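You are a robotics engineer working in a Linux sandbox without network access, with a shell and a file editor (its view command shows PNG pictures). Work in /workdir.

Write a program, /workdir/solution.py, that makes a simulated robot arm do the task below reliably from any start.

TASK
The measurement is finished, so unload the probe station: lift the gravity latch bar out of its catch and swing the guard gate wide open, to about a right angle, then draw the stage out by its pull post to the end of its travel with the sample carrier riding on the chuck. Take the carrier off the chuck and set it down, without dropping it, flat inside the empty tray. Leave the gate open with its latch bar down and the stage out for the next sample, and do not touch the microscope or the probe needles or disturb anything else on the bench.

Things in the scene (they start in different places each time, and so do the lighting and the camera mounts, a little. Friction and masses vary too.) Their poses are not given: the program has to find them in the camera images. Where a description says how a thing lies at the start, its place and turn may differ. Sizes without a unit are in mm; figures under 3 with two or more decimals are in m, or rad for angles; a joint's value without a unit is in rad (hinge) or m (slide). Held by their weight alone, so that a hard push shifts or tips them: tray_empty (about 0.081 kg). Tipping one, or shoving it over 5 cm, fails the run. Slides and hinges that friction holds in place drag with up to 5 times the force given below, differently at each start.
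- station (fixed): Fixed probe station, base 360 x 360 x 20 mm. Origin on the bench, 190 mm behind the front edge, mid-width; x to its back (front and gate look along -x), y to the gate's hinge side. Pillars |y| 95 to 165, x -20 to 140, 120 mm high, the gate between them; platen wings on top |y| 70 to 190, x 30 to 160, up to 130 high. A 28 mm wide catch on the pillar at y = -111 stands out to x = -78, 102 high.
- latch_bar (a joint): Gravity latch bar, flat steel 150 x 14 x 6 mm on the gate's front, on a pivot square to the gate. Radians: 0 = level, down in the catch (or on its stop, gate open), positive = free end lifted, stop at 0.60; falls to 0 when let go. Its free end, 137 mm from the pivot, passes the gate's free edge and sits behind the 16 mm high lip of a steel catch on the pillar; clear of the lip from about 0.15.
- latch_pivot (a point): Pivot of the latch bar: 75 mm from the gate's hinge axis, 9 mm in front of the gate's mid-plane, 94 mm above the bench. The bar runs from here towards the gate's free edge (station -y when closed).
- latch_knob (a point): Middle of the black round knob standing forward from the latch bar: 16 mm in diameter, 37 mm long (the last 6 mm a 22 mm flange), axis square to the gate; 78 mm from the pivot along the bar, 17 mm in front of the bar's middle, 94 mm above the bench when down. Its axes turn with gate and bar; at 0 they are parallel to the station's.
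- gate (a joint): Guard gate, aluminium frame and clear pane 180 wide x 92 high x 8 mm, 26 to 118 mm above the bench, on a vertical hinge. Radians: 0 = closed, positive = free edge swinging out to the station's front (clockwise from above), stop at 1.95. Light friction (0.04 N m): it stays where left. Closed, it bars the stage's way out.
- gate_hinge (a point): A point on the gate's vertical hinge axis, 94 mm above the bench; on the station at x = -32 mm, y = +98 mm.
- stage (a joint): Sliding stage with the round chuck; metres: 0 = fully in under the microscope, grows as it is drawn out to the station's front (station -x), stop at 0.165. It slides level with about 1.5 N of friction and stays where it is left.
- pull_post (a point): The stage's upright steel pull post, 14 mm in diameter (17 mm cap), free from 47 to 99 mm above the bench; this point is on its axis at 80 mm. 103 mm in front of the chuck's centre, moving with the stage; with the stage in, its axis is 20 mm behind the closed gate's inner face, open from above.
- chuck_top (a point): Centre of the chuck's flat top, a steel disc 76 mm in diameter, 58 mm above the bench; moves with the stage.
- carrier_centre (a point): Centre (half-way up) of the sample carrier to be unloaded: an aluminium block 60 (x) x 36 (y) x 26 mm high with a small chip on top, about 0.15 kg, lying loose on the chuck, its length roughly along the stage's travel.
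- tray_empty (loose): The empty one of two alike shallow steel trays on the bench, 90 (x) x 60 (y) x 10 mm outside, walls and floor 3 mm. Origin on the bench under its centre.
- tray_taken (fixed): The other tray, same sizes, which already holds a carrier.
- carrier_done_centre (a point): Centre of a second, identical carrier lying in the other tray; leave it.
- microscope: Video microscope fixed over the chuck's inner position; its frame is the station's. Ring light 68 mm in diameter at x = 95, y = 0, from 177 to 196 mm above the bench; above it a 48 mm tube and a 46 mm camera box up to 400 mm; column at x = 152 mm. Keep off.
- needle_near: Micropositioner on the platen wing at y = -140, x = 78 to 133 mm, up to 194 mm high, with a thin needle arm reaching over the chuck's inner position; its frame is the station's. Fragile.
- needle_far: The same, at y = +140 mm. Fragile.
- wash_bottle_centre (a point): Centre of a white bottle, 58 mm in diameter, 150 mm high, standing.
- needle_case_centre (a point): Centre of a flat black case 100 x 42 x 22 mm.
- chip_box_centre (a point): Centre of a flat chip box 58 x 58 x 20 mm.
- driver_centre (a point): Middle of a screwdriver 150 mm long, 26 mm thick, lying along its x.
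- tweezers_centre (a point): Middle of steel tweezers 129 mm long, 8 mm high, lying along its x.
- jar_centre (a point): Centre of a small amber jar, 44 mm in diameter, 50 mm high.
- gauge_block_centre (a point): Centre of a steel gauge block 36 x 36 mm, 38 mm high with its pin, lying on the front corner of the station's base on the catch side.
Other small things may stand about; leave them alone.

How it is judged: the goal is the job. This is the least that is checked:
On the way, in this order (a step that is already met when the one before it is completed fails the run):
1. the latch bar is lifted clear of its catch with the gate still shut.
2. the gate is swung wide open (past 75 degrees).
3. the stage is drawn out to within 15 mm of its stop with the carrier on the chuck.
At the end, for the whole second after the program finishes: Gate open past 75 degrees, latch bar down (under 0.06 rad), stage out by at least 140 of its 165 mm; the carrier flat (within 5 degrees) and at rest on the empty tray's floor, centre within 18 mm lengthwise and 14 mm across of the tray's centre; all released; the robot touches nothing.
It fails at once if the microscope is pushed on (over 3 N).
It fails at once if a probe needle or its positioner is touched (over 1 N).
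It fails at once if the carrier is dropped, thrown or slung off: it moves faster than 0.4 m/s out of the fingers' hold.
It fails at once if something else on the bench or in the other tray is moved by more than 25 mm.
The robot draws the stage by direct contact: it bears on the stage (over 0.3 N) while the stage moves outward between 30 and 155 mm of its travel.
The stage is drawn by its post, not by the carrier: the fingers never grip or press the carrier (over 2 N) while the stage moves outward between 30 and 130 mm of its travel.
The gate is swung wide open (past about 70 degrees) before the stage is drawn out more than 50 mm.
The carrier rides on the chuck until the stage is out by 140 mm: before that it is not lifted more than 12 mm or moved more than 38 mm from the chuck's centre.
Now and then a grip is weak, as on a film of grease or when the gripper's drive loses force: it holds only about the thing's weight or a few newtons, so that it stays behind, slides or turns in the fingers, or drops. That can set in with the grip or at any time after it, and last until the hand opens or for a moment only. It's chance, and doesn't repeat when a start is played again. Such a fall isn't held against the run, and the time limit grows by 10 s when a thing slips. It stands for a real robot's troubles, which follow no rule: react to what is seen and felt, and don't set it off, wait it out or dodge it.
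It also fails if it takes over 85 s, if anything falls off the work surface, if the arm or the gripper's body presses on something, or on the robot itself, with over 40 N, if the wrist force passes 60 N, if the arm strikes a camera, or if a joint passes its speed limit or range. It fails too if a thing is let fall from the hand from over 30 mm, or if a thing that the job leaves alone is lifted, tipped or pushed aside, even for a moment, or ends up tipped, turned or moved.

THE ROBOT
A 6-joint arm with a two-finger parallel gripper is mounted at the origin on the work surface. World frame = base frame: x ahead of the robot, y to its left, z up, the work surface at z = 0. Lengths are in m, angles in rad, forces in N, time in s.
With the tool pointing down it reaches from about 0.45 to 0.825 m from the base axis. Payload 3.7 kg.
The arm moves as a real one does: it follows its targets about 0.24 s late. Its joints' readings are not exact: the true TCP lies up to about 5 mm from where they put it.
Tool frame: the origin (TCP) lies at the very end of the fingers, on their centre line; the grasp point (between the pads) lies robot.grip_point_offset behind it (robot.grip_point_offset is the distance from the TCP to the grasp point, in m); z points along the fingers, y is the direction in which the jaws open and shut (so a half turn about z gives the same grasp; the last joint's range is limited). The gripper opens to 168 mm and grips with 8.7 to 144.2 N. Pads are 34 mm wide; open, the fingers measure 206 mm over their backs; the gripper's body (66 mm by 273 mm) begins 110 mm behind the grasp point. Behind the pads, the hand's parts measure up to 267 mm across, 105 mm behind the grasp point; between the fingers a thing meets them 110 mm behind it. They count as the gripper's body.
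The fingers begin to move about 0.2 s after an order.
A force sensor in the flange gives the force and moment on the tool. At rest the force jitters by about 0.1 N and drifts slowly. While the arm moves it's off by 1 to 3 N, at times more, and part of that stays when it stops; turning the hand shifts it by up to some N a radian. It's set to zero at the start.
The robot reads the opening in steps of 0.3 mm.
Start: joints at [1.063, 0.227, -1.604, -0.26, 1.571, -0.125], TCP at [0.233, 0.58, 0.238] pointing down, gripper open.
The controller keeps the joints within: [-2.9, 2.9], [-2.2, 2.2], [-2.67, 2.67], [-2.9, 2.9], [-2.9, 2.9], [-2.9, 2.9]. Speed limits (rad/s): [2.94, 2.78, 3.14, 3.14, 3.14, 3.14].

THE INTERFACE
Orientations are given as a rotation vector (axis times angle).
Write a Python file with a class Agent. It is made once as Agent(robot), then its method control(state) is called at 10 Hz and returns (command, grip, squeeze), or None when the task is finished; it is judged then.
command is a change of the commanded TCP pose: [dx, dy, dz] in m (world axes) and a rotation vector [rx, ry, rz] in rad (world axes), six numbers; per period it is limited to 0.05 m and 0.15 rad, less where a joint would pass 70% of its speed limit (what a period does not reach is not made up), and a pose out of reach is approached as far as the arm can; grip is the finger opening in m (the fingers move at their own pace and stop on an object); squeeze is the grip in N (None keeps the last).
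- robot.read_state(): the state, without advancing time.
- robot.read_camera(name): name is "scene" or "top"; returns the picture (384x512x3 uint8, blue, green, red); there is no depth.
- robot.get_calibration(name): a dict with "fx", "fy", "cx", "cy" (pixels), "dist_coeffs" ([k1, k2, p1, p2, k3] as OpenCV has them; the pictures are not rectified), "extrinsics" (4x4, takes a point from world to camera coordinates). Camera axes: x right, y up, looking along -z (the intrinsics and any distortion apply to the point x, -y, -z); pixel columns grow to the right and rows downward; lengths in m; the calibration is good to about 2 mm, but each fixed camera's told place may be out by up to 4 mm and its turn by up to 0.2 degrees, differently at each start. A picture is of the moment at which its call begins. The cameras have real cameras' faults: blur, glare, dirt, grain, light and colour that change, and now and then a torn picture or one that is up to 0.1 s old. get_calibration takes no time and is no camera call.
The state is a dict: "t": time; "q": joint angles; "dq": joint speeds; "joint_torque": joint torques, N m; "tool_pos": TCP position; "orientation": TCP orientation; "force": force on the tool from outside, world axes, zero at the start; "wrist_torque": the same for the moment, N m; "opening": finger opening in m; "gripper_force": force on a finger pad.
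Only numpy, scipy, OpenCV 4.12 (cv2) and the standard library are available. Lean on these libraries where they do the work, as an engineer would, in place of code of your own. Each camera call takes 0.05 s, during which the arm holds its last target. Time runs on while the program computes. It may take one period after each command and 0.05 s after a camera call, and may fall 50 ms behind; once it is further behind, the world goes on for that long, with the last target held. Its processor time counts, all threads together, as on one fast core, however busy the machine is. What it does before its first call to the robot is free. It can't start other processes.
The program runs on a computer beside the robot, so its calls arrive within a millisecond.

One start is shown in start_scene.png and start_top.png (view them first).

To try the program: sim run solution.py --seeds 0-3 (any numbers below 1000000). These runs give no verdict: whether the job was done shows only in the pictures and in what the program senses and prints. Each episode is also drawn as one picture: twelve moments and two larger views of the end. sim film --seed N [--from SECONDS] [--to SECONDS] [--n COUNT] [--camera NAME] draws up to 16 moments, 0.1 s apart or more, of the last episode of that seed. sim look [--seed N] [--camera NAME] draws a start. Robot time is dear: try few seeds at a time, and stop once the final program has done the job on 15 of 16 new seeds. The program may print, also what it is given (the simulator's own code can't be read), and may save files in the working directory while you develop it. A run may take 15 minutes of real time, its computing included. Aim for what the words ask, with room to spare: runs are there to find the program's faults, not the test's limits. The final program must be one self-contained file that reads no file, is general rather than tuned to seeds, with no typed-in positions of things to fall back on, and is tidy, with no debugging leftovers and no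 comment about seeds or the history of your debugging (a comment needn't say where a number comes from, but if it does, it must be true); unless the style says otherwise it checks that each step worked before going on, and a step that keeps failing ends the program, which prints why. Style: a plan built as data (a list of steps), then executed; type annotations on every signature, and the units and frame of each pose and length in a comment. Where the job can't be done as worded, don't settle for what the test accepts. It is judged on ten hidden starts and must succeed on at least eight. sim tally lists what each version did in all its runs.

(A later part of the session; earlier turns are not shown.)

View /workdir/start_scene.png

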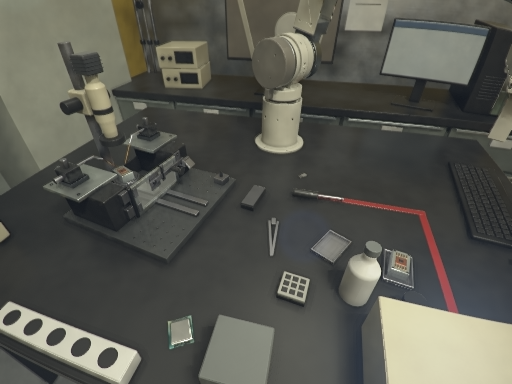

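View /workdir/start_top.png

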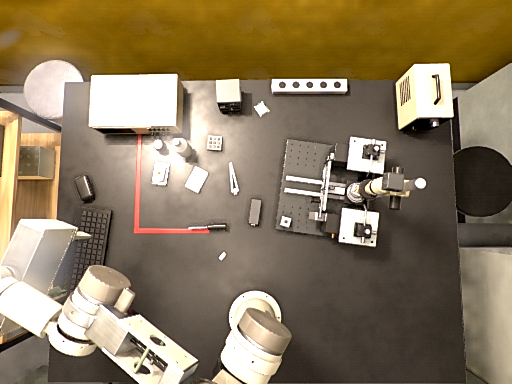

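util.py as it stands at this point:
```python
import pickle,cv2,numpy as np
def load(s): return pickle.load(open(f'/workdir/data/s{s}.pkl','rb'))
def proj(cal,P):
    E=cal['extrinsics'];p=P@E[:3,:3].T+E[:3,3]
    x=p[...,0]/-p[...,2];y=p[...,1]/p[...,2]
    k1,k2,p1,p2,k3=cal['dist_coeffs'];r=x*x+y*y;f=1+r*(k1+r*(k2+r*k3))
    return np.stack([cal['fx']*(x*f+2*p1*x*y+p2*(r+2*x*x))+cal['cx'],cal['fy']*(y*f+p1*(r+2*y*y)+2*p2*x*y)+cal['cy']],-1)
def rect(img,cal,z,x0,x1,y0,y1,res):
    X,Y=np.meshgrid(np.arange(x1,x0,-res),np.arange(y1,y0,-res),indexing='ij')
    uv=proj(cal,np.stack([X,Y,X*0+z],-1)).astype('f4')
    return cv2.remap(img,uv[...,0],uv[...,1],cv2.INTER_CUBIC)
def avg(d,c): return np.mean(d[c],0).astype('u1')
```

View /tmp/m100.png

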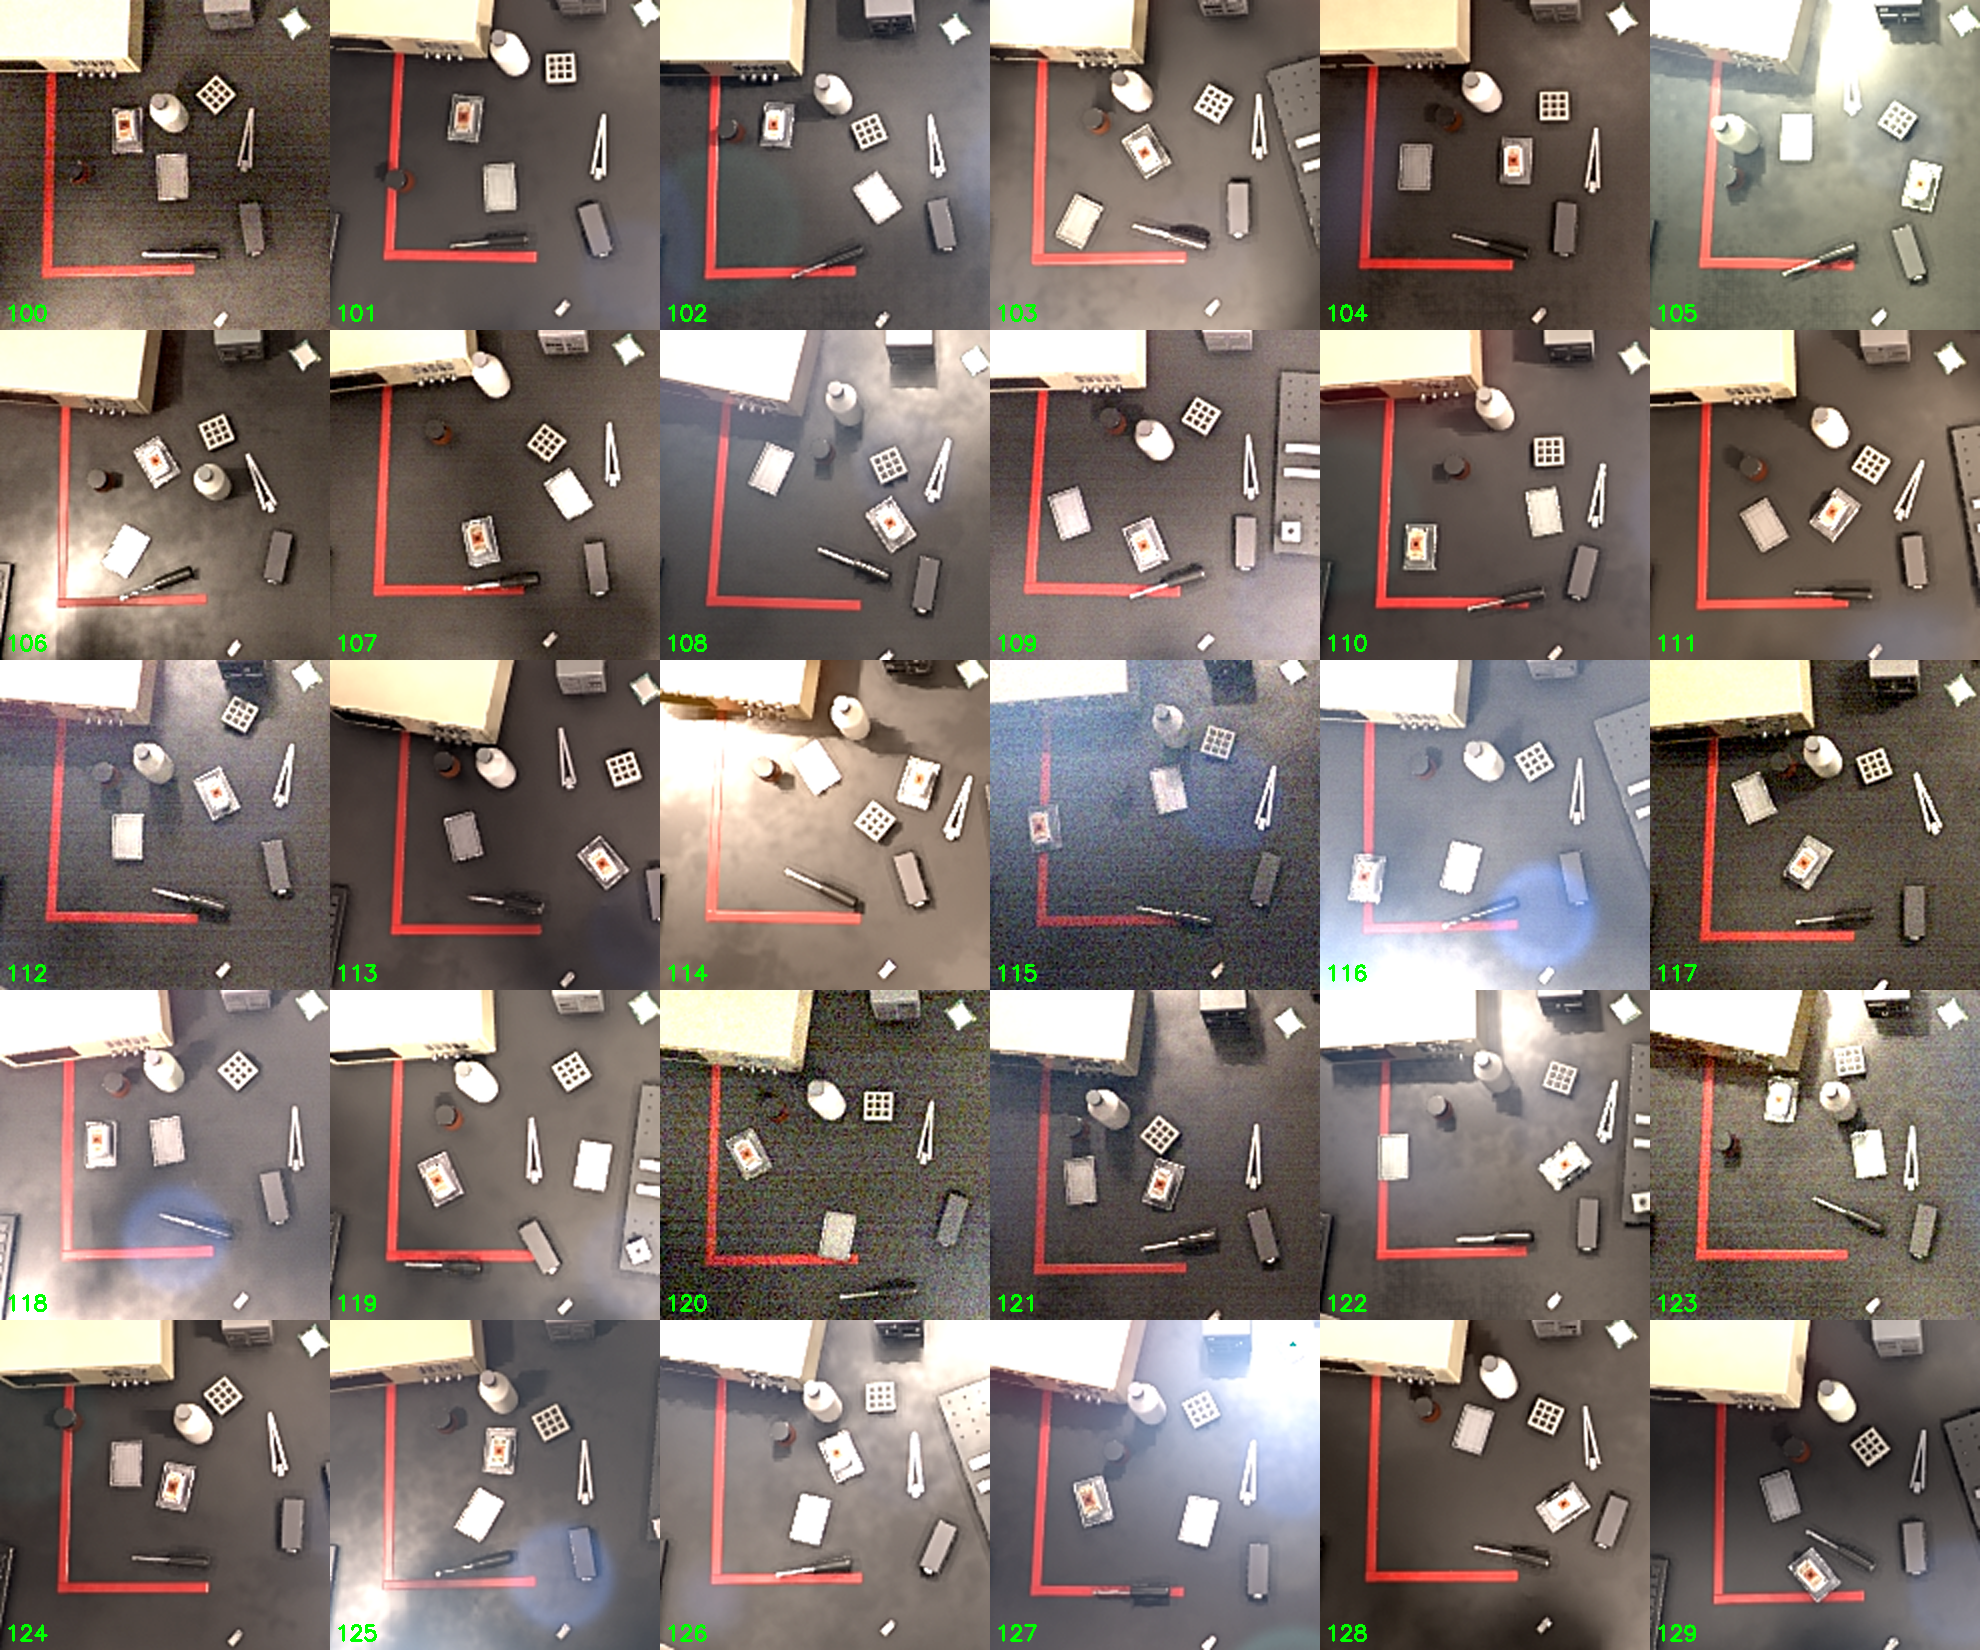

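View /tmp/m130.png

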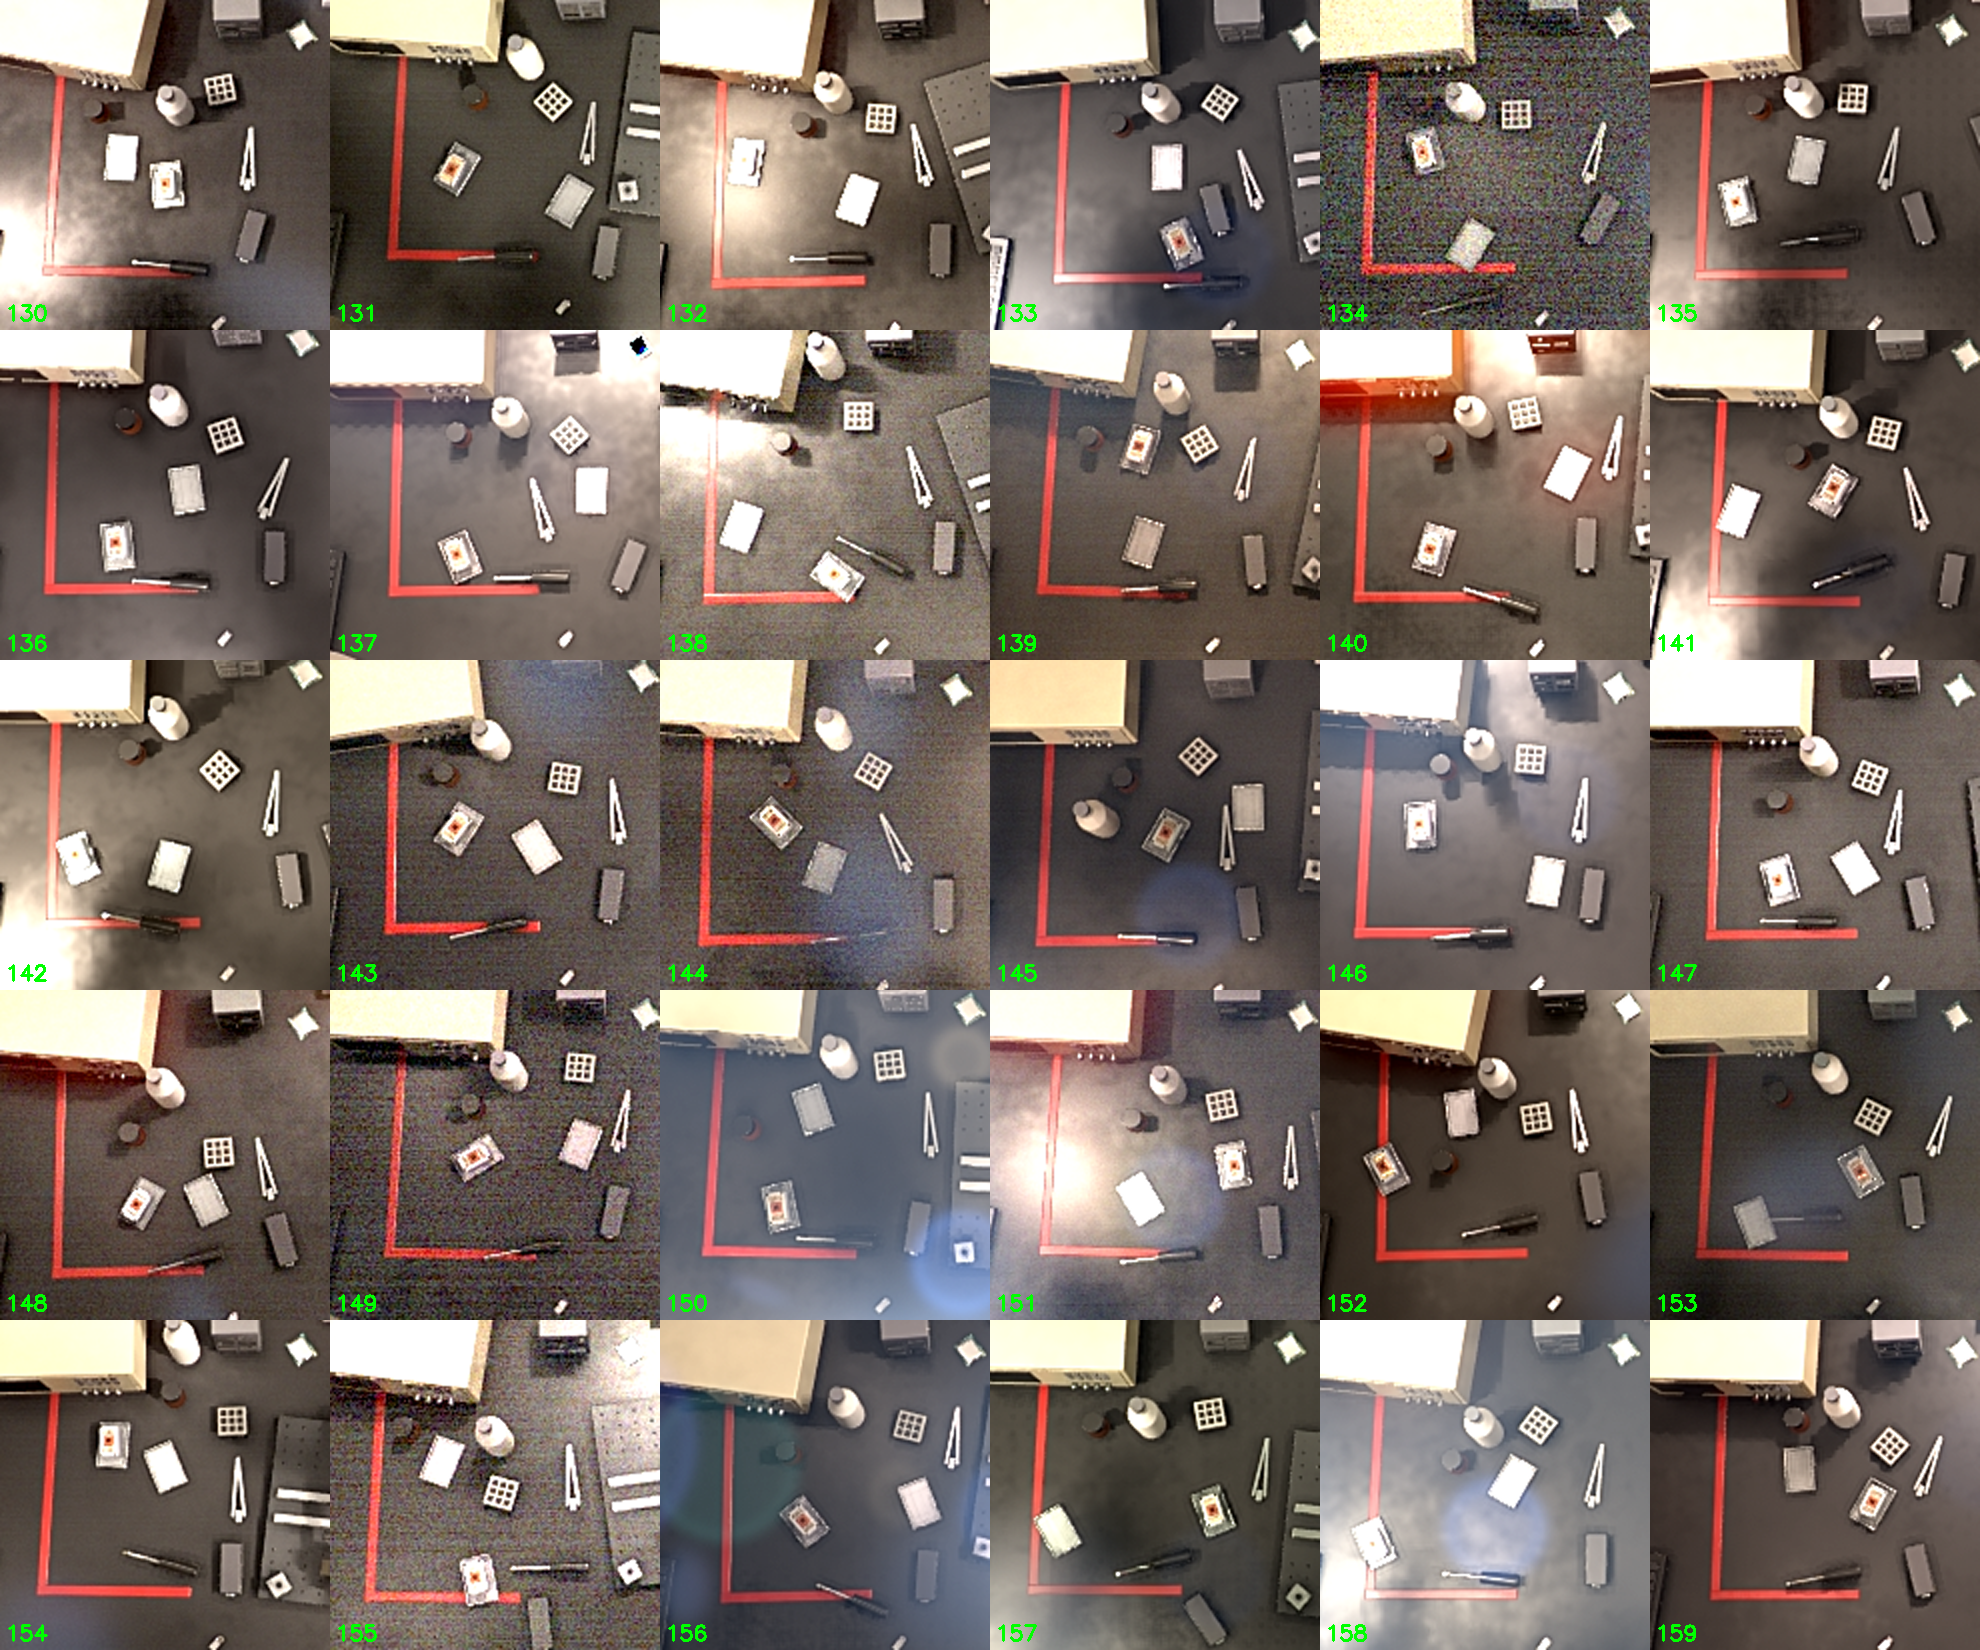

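```bash
cd /workdir; cat > part_vision.py <<'E'
from __future__ import annotations

from dataclasses import dataclass
from typing import Any, Callable, Iterator, Optional

import cv2
import numpy as np
from scipy.ndimage import map_coordinates
from scipy.optimize import least_squares
from scipy.spatial.transform import Rotation

Array = np.ndarray
cv2.setNumThreads(1)


def wrap(angle: float, period: float = 2 * np.pi) -> float:
    """The angle (rad) brought within half a period (rad) of zero."""
    return (angle + period / 2) % period - period / 2


@dataclass(frozen=True)
class Frame:
    """An upright frame on the bench: origin x, y (m, world), yaw (rad, about world z)."""
    x: float
    y: float
    yaw: float

    def turn(self, vectors: Any) -> Array:
        """Vectors (..., 3) from this frame's axes to the world's."""
        c, s = np.cos(self.yaw), np.sin(self.yaw)
        return np.asarray(vectors, float) @ np.array([[c, s, 0], [-s, c, 0], [0, 0, 1]])

    def to_world(self, points: Any) -> Array:
        """Points (..., 3; m) from this frame to the world."""
        return self.turn(points) + [self.x, self.y, 0]

    def to_local(self, points: Any) -> Array:
        """Points (..., 3; m) from the world to this frame."""
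        return Frame(0, 0, -self.yaw).turn(np.asarray(points, float) - [self.x, self.y, 0])

    def shifted(self, offset: Array) -> Frame:
        """This frame moved by an offset (m, world)."""
        return Frame(self.x + offset[0], self.y + offset[1], self.yaw)


@dataclass(frozen=True)
class Outline:
    """Level edges of a thing: sample points (n, 3; m) and unit normals (n, 3) towards
    the darker side, both in the thing's own frame."""
    points: Array
    normals: Array

    @staticmethod
    def rectangles(*boxes: tuple[float, float, float, float, float]) -> Outline:
        """Outline of bright rectangles, each (x0, x1, y0, y1, z) in m."""
        points, normals = [], []
        for x0, x1, y0, y1, z in boxes:
            corners = np.array([[x0, y0, z], [x1, y0, z], [x1, y1, z], [x0, y1, z]])
            for a, b in zip(corners, np.roll(corners, -1, axis=0)):
                length = np.linalg.norm(b - a)
                count = max(int(length / 0.003), 3)
                points.append(a + np.outer(np.linspace(0, 1, count + 2)[1:-1], b - a))
                normals.append(np.tile(np.cross(b - a, [0, 0, 1]) / length, (count, 1)))
        return Outline(np.vstack(points), np.vstack(normals))


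class View:
    """One camera's picture (median of several, against grain and tears) and calibration."""

    def __init__(self, pictures: list[Array], calibration: dict[str, Any]) -> None:
        self.cal = calibration
        self.image = np.median(pictures, axis=0).astype(np.float32)
        self.grey = self.image.mean(axis=2)
        self.extrinsics = np.asarray(calibration["extrinsics"], float)
        self.centre = np.linalg.inv(self.extrinsics)[:3, 3]  # m, world

    def project(self, points: Array) -> Array:
        """Pixels (..., 2) of points (..., 3; m, world)."""
        cal = self.cal
        p = points @ self.extrinsics[:3, :3].T + self.extrinsics[:3, 3]
        x, y = -p[..., 0] / p[..., 2], p[..., 1] / p[..., 2]
        k1, k2, p1, p2, k3 = cal["dist_coeffs"]
        r2 = np.minimum(x * x + y * y, 2.0)
        radial = 1 + r2 * (k1 + r2 * (k2 + r2 * k3))
        u = x * radial + 2 * p1 * x * y + p2 * (r2 + 2 * x * x)
        v = y * radial + 2 * p2 * x * y + p1 * (r2 + 2 * y * y)
        return np.stack([cal["fx"] * u + cal["cx"], cal["fy"] * v + cal["cy"]], axis=-1)

    def sample(self, layer: Array, points: Array) -> Array:
        """A picture-sized layer's values at points (rows, columns, 3; m, world)."""
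        pixels = self.project(points).astype(np.float32)
        return cv2.remap(layer, pixels, None, cv2.INTER_LINEAR, borderMode=cv2.BORDER_REPLICATE)


def plane(x0: float, x1: float, y0: float, y1: float, z: float, step: float) -> Array:
    """A level grid of points (rows along y, columns along x, 3); all lengths in m."""
    x, y = np.meshgrid(np.arange(x0, x1 + step / 2, step), np.arange(y0, y1 + step / 2, step))
    return np.stack([x, y, np.full_like(x, z)], axis=-1)


def search(view: View, outline: Outline, grid: Array, yaws: Array,
           count: int = 1) -> list[tuple[float, Frame]]:
    """The best few separate places (score 0..1, world frame) for an outline, over the yaws
    (rad) and a grid (m, world) that lies at the outline's height."""
    step = grid[0, 1, 0] - grid[0, 0, 0]
    flat = cv2.GaussianBlur(view.sample(view.grey, grid), (0, 0), 0.8)
    slope = np.dstack([cv2.Sobel(flat, cv2.CV_32F, 1, 0), cv2.Sobel(flat, cv2.CV_32F, 0, 1)])
    slope /= np.linalg.norm(slope, axis=2, keepdims=True) + 8 * EDGE_SLOPE * step
    half = int(np.linalg.norm(outline.points[:, :2], axis=1).max() / step) + 2
    best = np.full(flat.shape, -1.0, np.float32)
    best_yaw = np.zeros(flat.shape)
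    for yaw in yaws:
        turned = Frame(0, 0, yaw)
        cells = np.round(turned.turn(outline.points) / step).astype(int) + half
        kernel = np.zeros((2 * half + 1, 2 * half + 1, 2), np.float32)
        np.add.at(kernel, (cells[:, 1], cells[:, 0]), -turned.turn(outline.normals)[:, :2])
        score = sum(cv2.filter2D(slope[..., k], -1, kernel[..., k], borderType=cv2.BORDER_CONSTANT)
                    for k in range(2)) / len(cells)
        best_yaw[score > best] = yaw
        best = np.maximum(best, score)
    found = []
    for _ in range(count):
        _, score, _, (col, row) = cv2.minMaxLoc(best)
        found.append((score, Frame(grid[row, col, 0], grid[row, col, 1], best_yaw[row, col])))
        cv2.circle(best, (col, row), int(0.8 * half), -1.0, -1)
    return found


def refine(view: View, outline: Outline, frame: Frame) -> Frame:
    """The frame (world) that lays the outline on the picture's nearest edges."""
    smooth = cv2.GaussianBlur(view.grey, (0, 0), 0.6)
    for reach in (2.0, 1.5, 1.2):  # pixels
        points = frame.to_world(outline.points)
        pixels = view.project(points)
        along = view.project(points + 1e-3 * frame.turn(np.cross(outline.normals, [0, 0, 1]))) - pixels
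        normals = along[:, ::-1] * [1, -1] / np.linalg.norm(along, axis=1, keepdims=True)
        outward = view.project(points + 1e-3 * frame.turn(outline.normals)) - pixels
        normals *= np.sign((normals * outward).sum(axis=1))[:, None]
        offsets = np.linspace(-reach, reach, 21)
        line = pixels[:, None] + normals[:, None] * offsets[:, None]
        inner, outer = (map_coordinates(smooth, (line + side * normals[:, None]).T[::-1], order=1).T
                        for side in (-0.5, 0.5))
        fall = np.maximum(inner - outer, 0) ** 3 + 1e-6
        edges = pixels + normals * ((fall * offsets).sum(axis=1) / fall.sum(axis=1))[:, None]
        contrast = np.cbrt(fall.max(axis=1))
        weights = np.minimum(contrast / (np.median(contrast) + 1e-6), 1)

        def misfit(pose: Array) -> Array:
            moved = view.project(Frame(*pose).to_world(outline.points))
            return weights * ((moved - edges) * normals).sum(axis=1)

        frame = Frame(*least_squares(misfit, [frame.x, frame.y, frame.yaw], loss="cauchy",
                                     f_scale=0.4, x_scale=0.01, max_nfev=8).x)
    return frame

EDGE_SLOPE = 1500.0
WINGS = Outline.rectangles((0.030, 0.160, 0.070, 0.190, 0.130), (0.030, 0.160, -0.190, -0.070, 0.130))
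TRAY = Outline.rectangles((-0.045, 0.045, -0.030, 0.030, 0.008))
E
cat > t1.py <<'E'
from part_vision import *
from util import load
import time
for s in range(8):
    d=load(s); V={c:View(d[c],d[c+'_cal']) for c in('top','scene')}
    t=time.process_time()
    r=search(V['top'],WINGS,plane(.1,1,-.8,.5,.13,.008),np.radians(np.arange(-180,180,4)),2)
    t1=time.process_time()
    f=refine(V['top'],WINGS,r[0][1]); g=refine(V['scene'],WINGS,f)
    t2=time.process_time()
    P=lambda f:'%.1f %.1f %.2f'%(f.x*1e3,f.y*1e3,np.degrees(f.yaw))
    print(s,'%.2f %.2f'%(r[0][0],r[1][0]),P(r[0][1]),'|',P(f),'|',P(g),'%.2f %.2f'%(t1-t,t2-t1))
    r=search(V['top'],TRAY,plane(.2,.9,-.2,.7,.008,.004),np.radians(np.arange(-90,90,5)),4)
    for sc,f in r: print('    %.2f'%sc,P(f),'|',P(refine(V['top'],TRAY,f)))
    print(time.process_time()-t2)
E
OMP_NUM_THREADS=1 python3 t1.py
```

```text
0 0.81 0.67 460.0 -200.0 -100.00 | 463.1 -200.6 -101.56 | 455.6 -202.5 -101.38 0.22 0.02
    0.80 436.0 380.0 -25.00 | 438.5 380.7 -23.42
    0.75 520.0 260.0 5.00 | 518.9 261.4 5.12
    0.65 672.0 288.0 45.00 | 672.0 287.1 44.78
    0.58 492.0 -76.0 80.00 | 493.1 -74.4 78.62
0.14247051500000008
1 0.80 0.56 556.0 -176.0 -72.00 | 555.3 -172.8 -71.52 | 562.2 -174.8 -71.67 0.23 0.02
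    0.87 464.0 216.0 -5.00 | 464.7 217.7 -3.10
    0.77 384.0 340.0 5.00 | 384.2 342.6 6.31
    0.66 656.0 260.0 55.00 | 656.3 260.3 42.98
    0.61 512.0 -36.0 -70.00 | 510.9 -35.3 -70.74
0.14204727499999992
2 0.77 0.55 484.0 -464.0 80.00 | 485.4 -463.6 80.87 | 486.2 -454.0 81.09 0.22 0.02
    0.85 572.0 356.0 10.00 | 571.1 357.4 8.84
    0.83 608.0 244.0 -15.00 | 605.6 244.2 -16.90
    0.66 724.0 220.0 25.00 | 724.4 221.9 29.35
    0.60 540.0 -132.0 85.00 | 541.4 -132.5 81.46
0.13537246199999986
3 0.78 0.64 532.0 -288.0 -84.00 | 534.5 -287.2 -83.21 | 536.4 -281.7 -83.25 0.22 0.02
    0.88 564.0 248.0 30.00 | 564.6 247.2 31.54
    0.76 416.0 436.0 -20.00 | 413.6 433.1 -19.32
    0.66 688.0 164.0 75.00 | 688.9 165.0 76.29
    0.59 656.0 408.0 -90.00 | 654.3 408.0 -91.01
0.135461002
4 0.79 0.69 452.0 -312.0 -100.00 | 448.3 -314.0 -99.52 | 452.4 -312.1 -99.49 0.22 0.02
    0.86 592.0 124.0 -10.00 | 592.0 124.2 -8.85
    0.82 536.0 260.0 10.00 | 536.7 260.9 7.48
    0.66 724.0 240.0 35.00 | 720.5 236.7 31.15
    0.56 756.0 108.0 85.00 | 753.4 108.8 88.06
0.14006388399999992
5 0.76 0.59 580.0 -232.0 -92.00 | 584.4 -231.3 -93.10 | 587.7 -230.3 -92.50 0.23 0.02
    0.83 564.0 272.0 25.00 | 563.7 271.9 23.04
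    0.80 452.0 176.0 -55.00 | 450.7 174.1 -54.27
    0.63 692.0 252.0 35.00 | 691.0 252.6 36.23
    0.60 652.0 156.0 40.00 | 654.8 158.3 40.37
0.14428149599999962
6 0.78 0.58 564.0 -456.0 92.00 | 558.1 -456.2 90.22 | 560.6 -452.1 89.81 0.23 0.02
    0.84 392.0 316.0 20.00 | 391.9 316.7 19.24
    0.82 556.0 260.0 -5.00 | 555.9 261.4 -1.08
    0.62 680.0 244.0 45.00 | 683.2 247.4 44.23
    0.58 560.0 -140.0 85.00 | 562.0 -138.3 87.55
0.14606921600000033
7 0.77 0.69 516.0 -320.0 -96.00 | 515.8 -321.1 -94.56 | 517.0 -316.7 -94.87 0.23 0.02
    0.79 384.0 280.0 0.00 | 382.9 281.7 2.06
    0.76 580.0 308.0 45.00 | 578.8 309.3 46.10
    0.58 700.0 232.0 55.00 | 698.6 226.7 41.61
    0.57 676.0 132.0 75.00 | 677.5 132.1 74.28
0.1435809269999999
```

```bash
cd /workdir; cat > t2.py <<'E'
from part_vision import *
from util import load
out={}
for s in range(8):
    d=load(s); V={c:View(d[c],d[c+'_cal']) for c in('top','scene')}
    r=search(V['top'],WINGS,plane(.1,1,-.8,.5,.13,.008),np.radians(np.arange(-180,0,4)),2)
    for c in V:
        f=refine(V[c],WINGS,refine(V['top'],WINGS,r[0][1]))
        for z in (.028,.094):
            im=V[c].sample(V[c].image,f.to_world(plane(-.2,.2,-.2,.2,z,.0005)))
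            out.setdefault((z,c),[]).append(im/im.mean()*100)
ims=[np.clip(np.mean(v,0),0,255).astype('u1') for k,v in sorted(out.items())]
for a in ims:
    for k in range(0,801,100): cv2.line(a,(k,0),(k,15),(0,255,0));cv2.line(a,(0,k),(15,k),(0,255,0))
cv2.imwrite('/tmp/a.png',np.vstack([np.hstack(ims[:2]),np.hstack(ims[2:])]))
E
python3 t2.py
```

View /tmp/a.png

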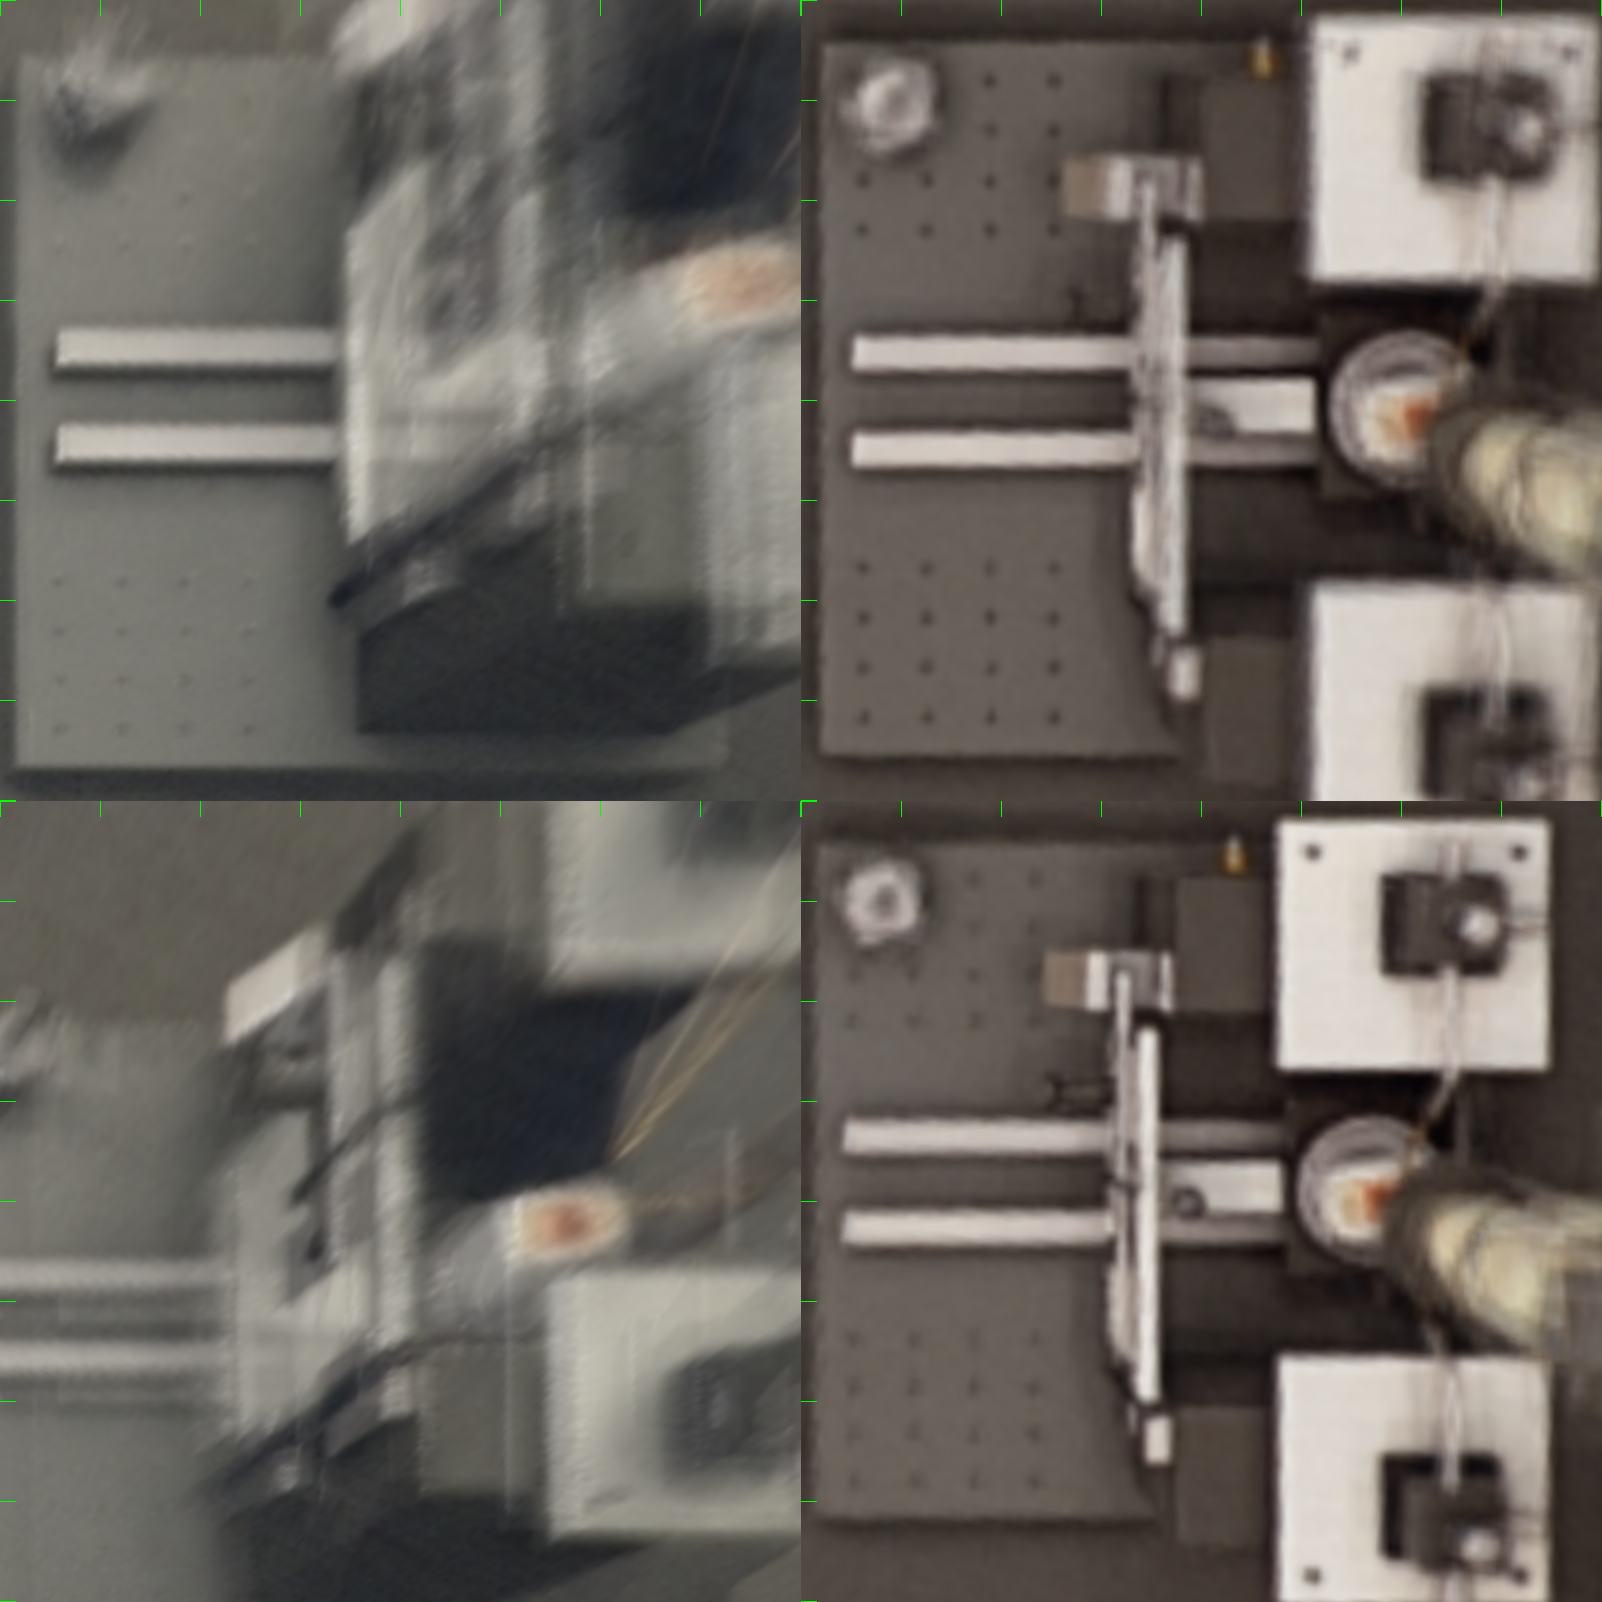

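```bash
cd /workdir; cat part_vision.py > exp1.py; cat >> exp1.py <<'E'
import pickle
class Agent:
    def __init__(s,robot):
        s.r=robot; s.g=None; s.log=[]; s.pics=[]; s.grip=.168; s.sq=20
    def view(s,c): return View([s.r.read_camera(c) for i in range(3)],s.r.get_calibration(c))
    def control(s,st):
        s.st=st
        if s.g is None:
            s.p=st['tool_pos'].copy(); s.R=Rotation.from_rotvec(st['orientation']); s.g=s.run()
        try: p,h=next(s.g)
        except StopIteration:
            pickle.dump((s.log,s.pics,s.S),open('/workdir/data/exp1.pkl','wb')); return None
        R=Rotation.from_euler('z',h)*Rotation.from_euler('x',np.pi)
        c=np.r_[p-s.p,(R*s.R.inv()).as_rotvec()]; s.p=p.copy(); s.R=R; s.h=h
        s.log.append((st,p.copy(),h))
        return c,s.grip,s.sq
    def move(s,p,h,T):
        p0,h0=s.p.copy(),s.h; n=int(T*10)
        for i in range(1,n+1):
            u=i/n;u=u*u*(3-2*u); yield p0+(p-p0)*u,h0+(h-h0)*u
    def wait(s,T):
        for i in range(int(T*10)): yield s.p,s.h
    def snap(s): s.pics.append((s.st,s.view('top'),s.view('scene'))); s.pics[-1]=(s.st,[(v.image,v.cal) for v in s.pics[-1][1:]])
    def probe(s,d,v,F,D):
        f0=s.st['force'].copy(); p0=s.p.copy()
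        for i in range(int(D/v*10)):
            if -(s.st['force']-f0)@d>F: break
            yield s.p+d*v*.1,s.h
        yield from s.wait(.8)
        yield from s.move(p0,s.h,.6)
    def run(s):
        m=s.R.as_matrix(); s.h=np.arctan2(m[1,0],m[0,0])
        T,C=s.view('top'),s.view('scene')
        f=refine(T,WINGS,search(T,WINGS,plane(.1,1,-.8,.5,.13,.008),np.radians(np.arange(-180,0,4)))[0][1]); g=refine(C,WINGS,f)
        S=Frame((f.x+g.x)/2,(f.y+g.y)/2,(f.yaw+g.yaw)/2); s.S=(S.x,S.y,S.yaw); print(f,g)
        yield from s.move(np.array([.55,.25,.24]),np.radians(20),1.5)
        yield from s.wait(.6); s.snap(); s.grip=.036
        yield from s.wait(1.5); s.snap(); s.grip=0
        h=S.yaw+np.pi
        yield from s.move(S.to_world([-.08,.045,.2]),h,2)
        yield from s.move(S.to_world([-.08,.045,.085]),h,1.2)
        yield from s.wait(.6); s.snap()
        yield from s.probe(S.turn([1,0,0]),.01,2.5,.04)
        yield from s.move(S.to_world([-.08,-.005,.085]),h,.8)
        yield from s.wait(.5)
        yield from s.probe(S.turn([0,-1,0]),.01,2.5,.04)
        yield from s.move(S.to_world([-.08,-.005,.135]),h,.8)
        yield from s.move(S.to_world([-.035,-.03,.135]),h,.8)
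        yield from s.wait(.5)
        yield from s.probe(S.turn([0,0,-1]),.01,2.5,.03)
        s.snap()
E
sim run exp1.py --seeds 3; cat > t3.py <<'E'
from part_vision import *
import pickle
np.set_printoptions(precision=1,suppress=True,linewidth=200)
log,pics,S=pickle.load(open('data/exp1.pkl','rb'));S=Frame(*S);R=Frame(0,0,S.yaw)
for st,p,h in log: print('%.2f'%st['t'],S.to_local(p)*1e3,S.to_local(st['tool_pos'])*1e3,R.to_local(st['force']),R.to_local(st['wrist_torque'])*100,'%.1f'%(st['opening']*1e3),st['gripper_force'])
cv2.imwrite('/tmp/a.png',np.vstack([np.hstack([cv2.resize(p[1][k][0][:300,100:430],None,fx=1.5,fy=1.5,interpolation=cv2.INTER_CUBIC) for p in pics]) for k in (0,1)]))
E
python3 t3.py
```

View /tmp/a.png

```text
seed 3: stopped at 21.37 s: the force at the wrist passed 60 N (21.37 s, 0.16 s of it while the program computed)
  peaks (forces smoothed over 0.04 s; joint_speed as a share of its limit): {'wrist_N': 60.6, 'joint_speed': 0.5}
  printed:
    Frame(x=np.float64(0.5344603935260549), y=np.float64(-0.28720143418791827), yaw=np.float64(-1.4523846607826982)) Frame(x=np.float64(0.5365238316684849), y=np.float64(-0.2816377694206493), yaw=np.float64(-1.452940549092559))
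seed 3 drawn, picture: /workdir/pics/film_9_3.png
1 run
Traceback (most recent call last):
  File "/workdir/t3.py", line 4, in <module>
    log,pics,S=pickle.load(open('data/exp1.pkl','rb'));S=Frame(*S);R=Frame(0,0,S.yaw)
                           ~~~~^^^^^^^^^^^^^^^^^^^^^^
FileNotFoundError: [Errno 2] No such file or directory: 'data/exp1.pkl'
```

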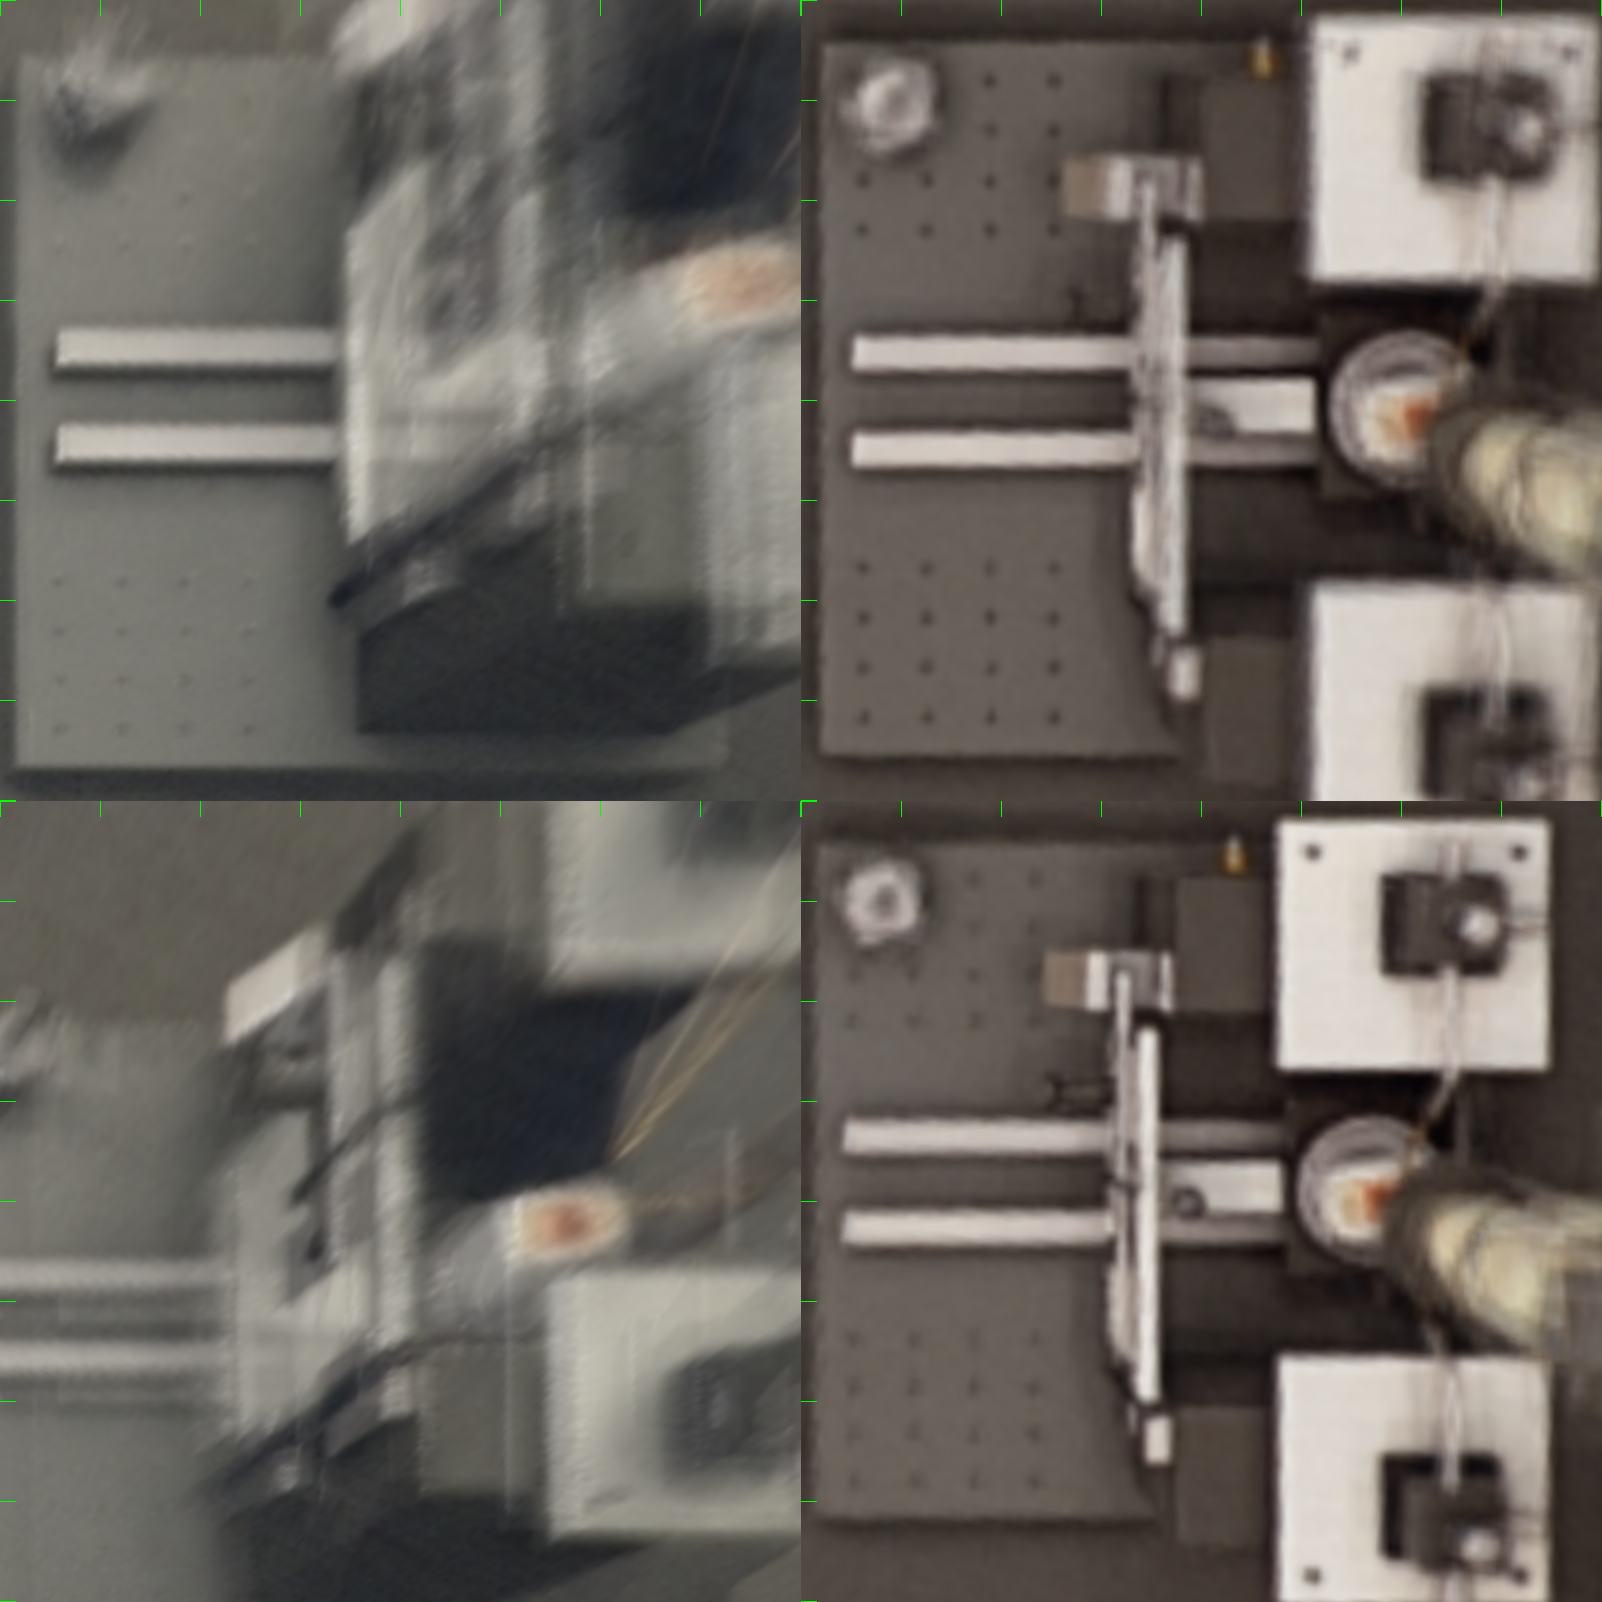

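View /workdir/pics/film_9_3.png

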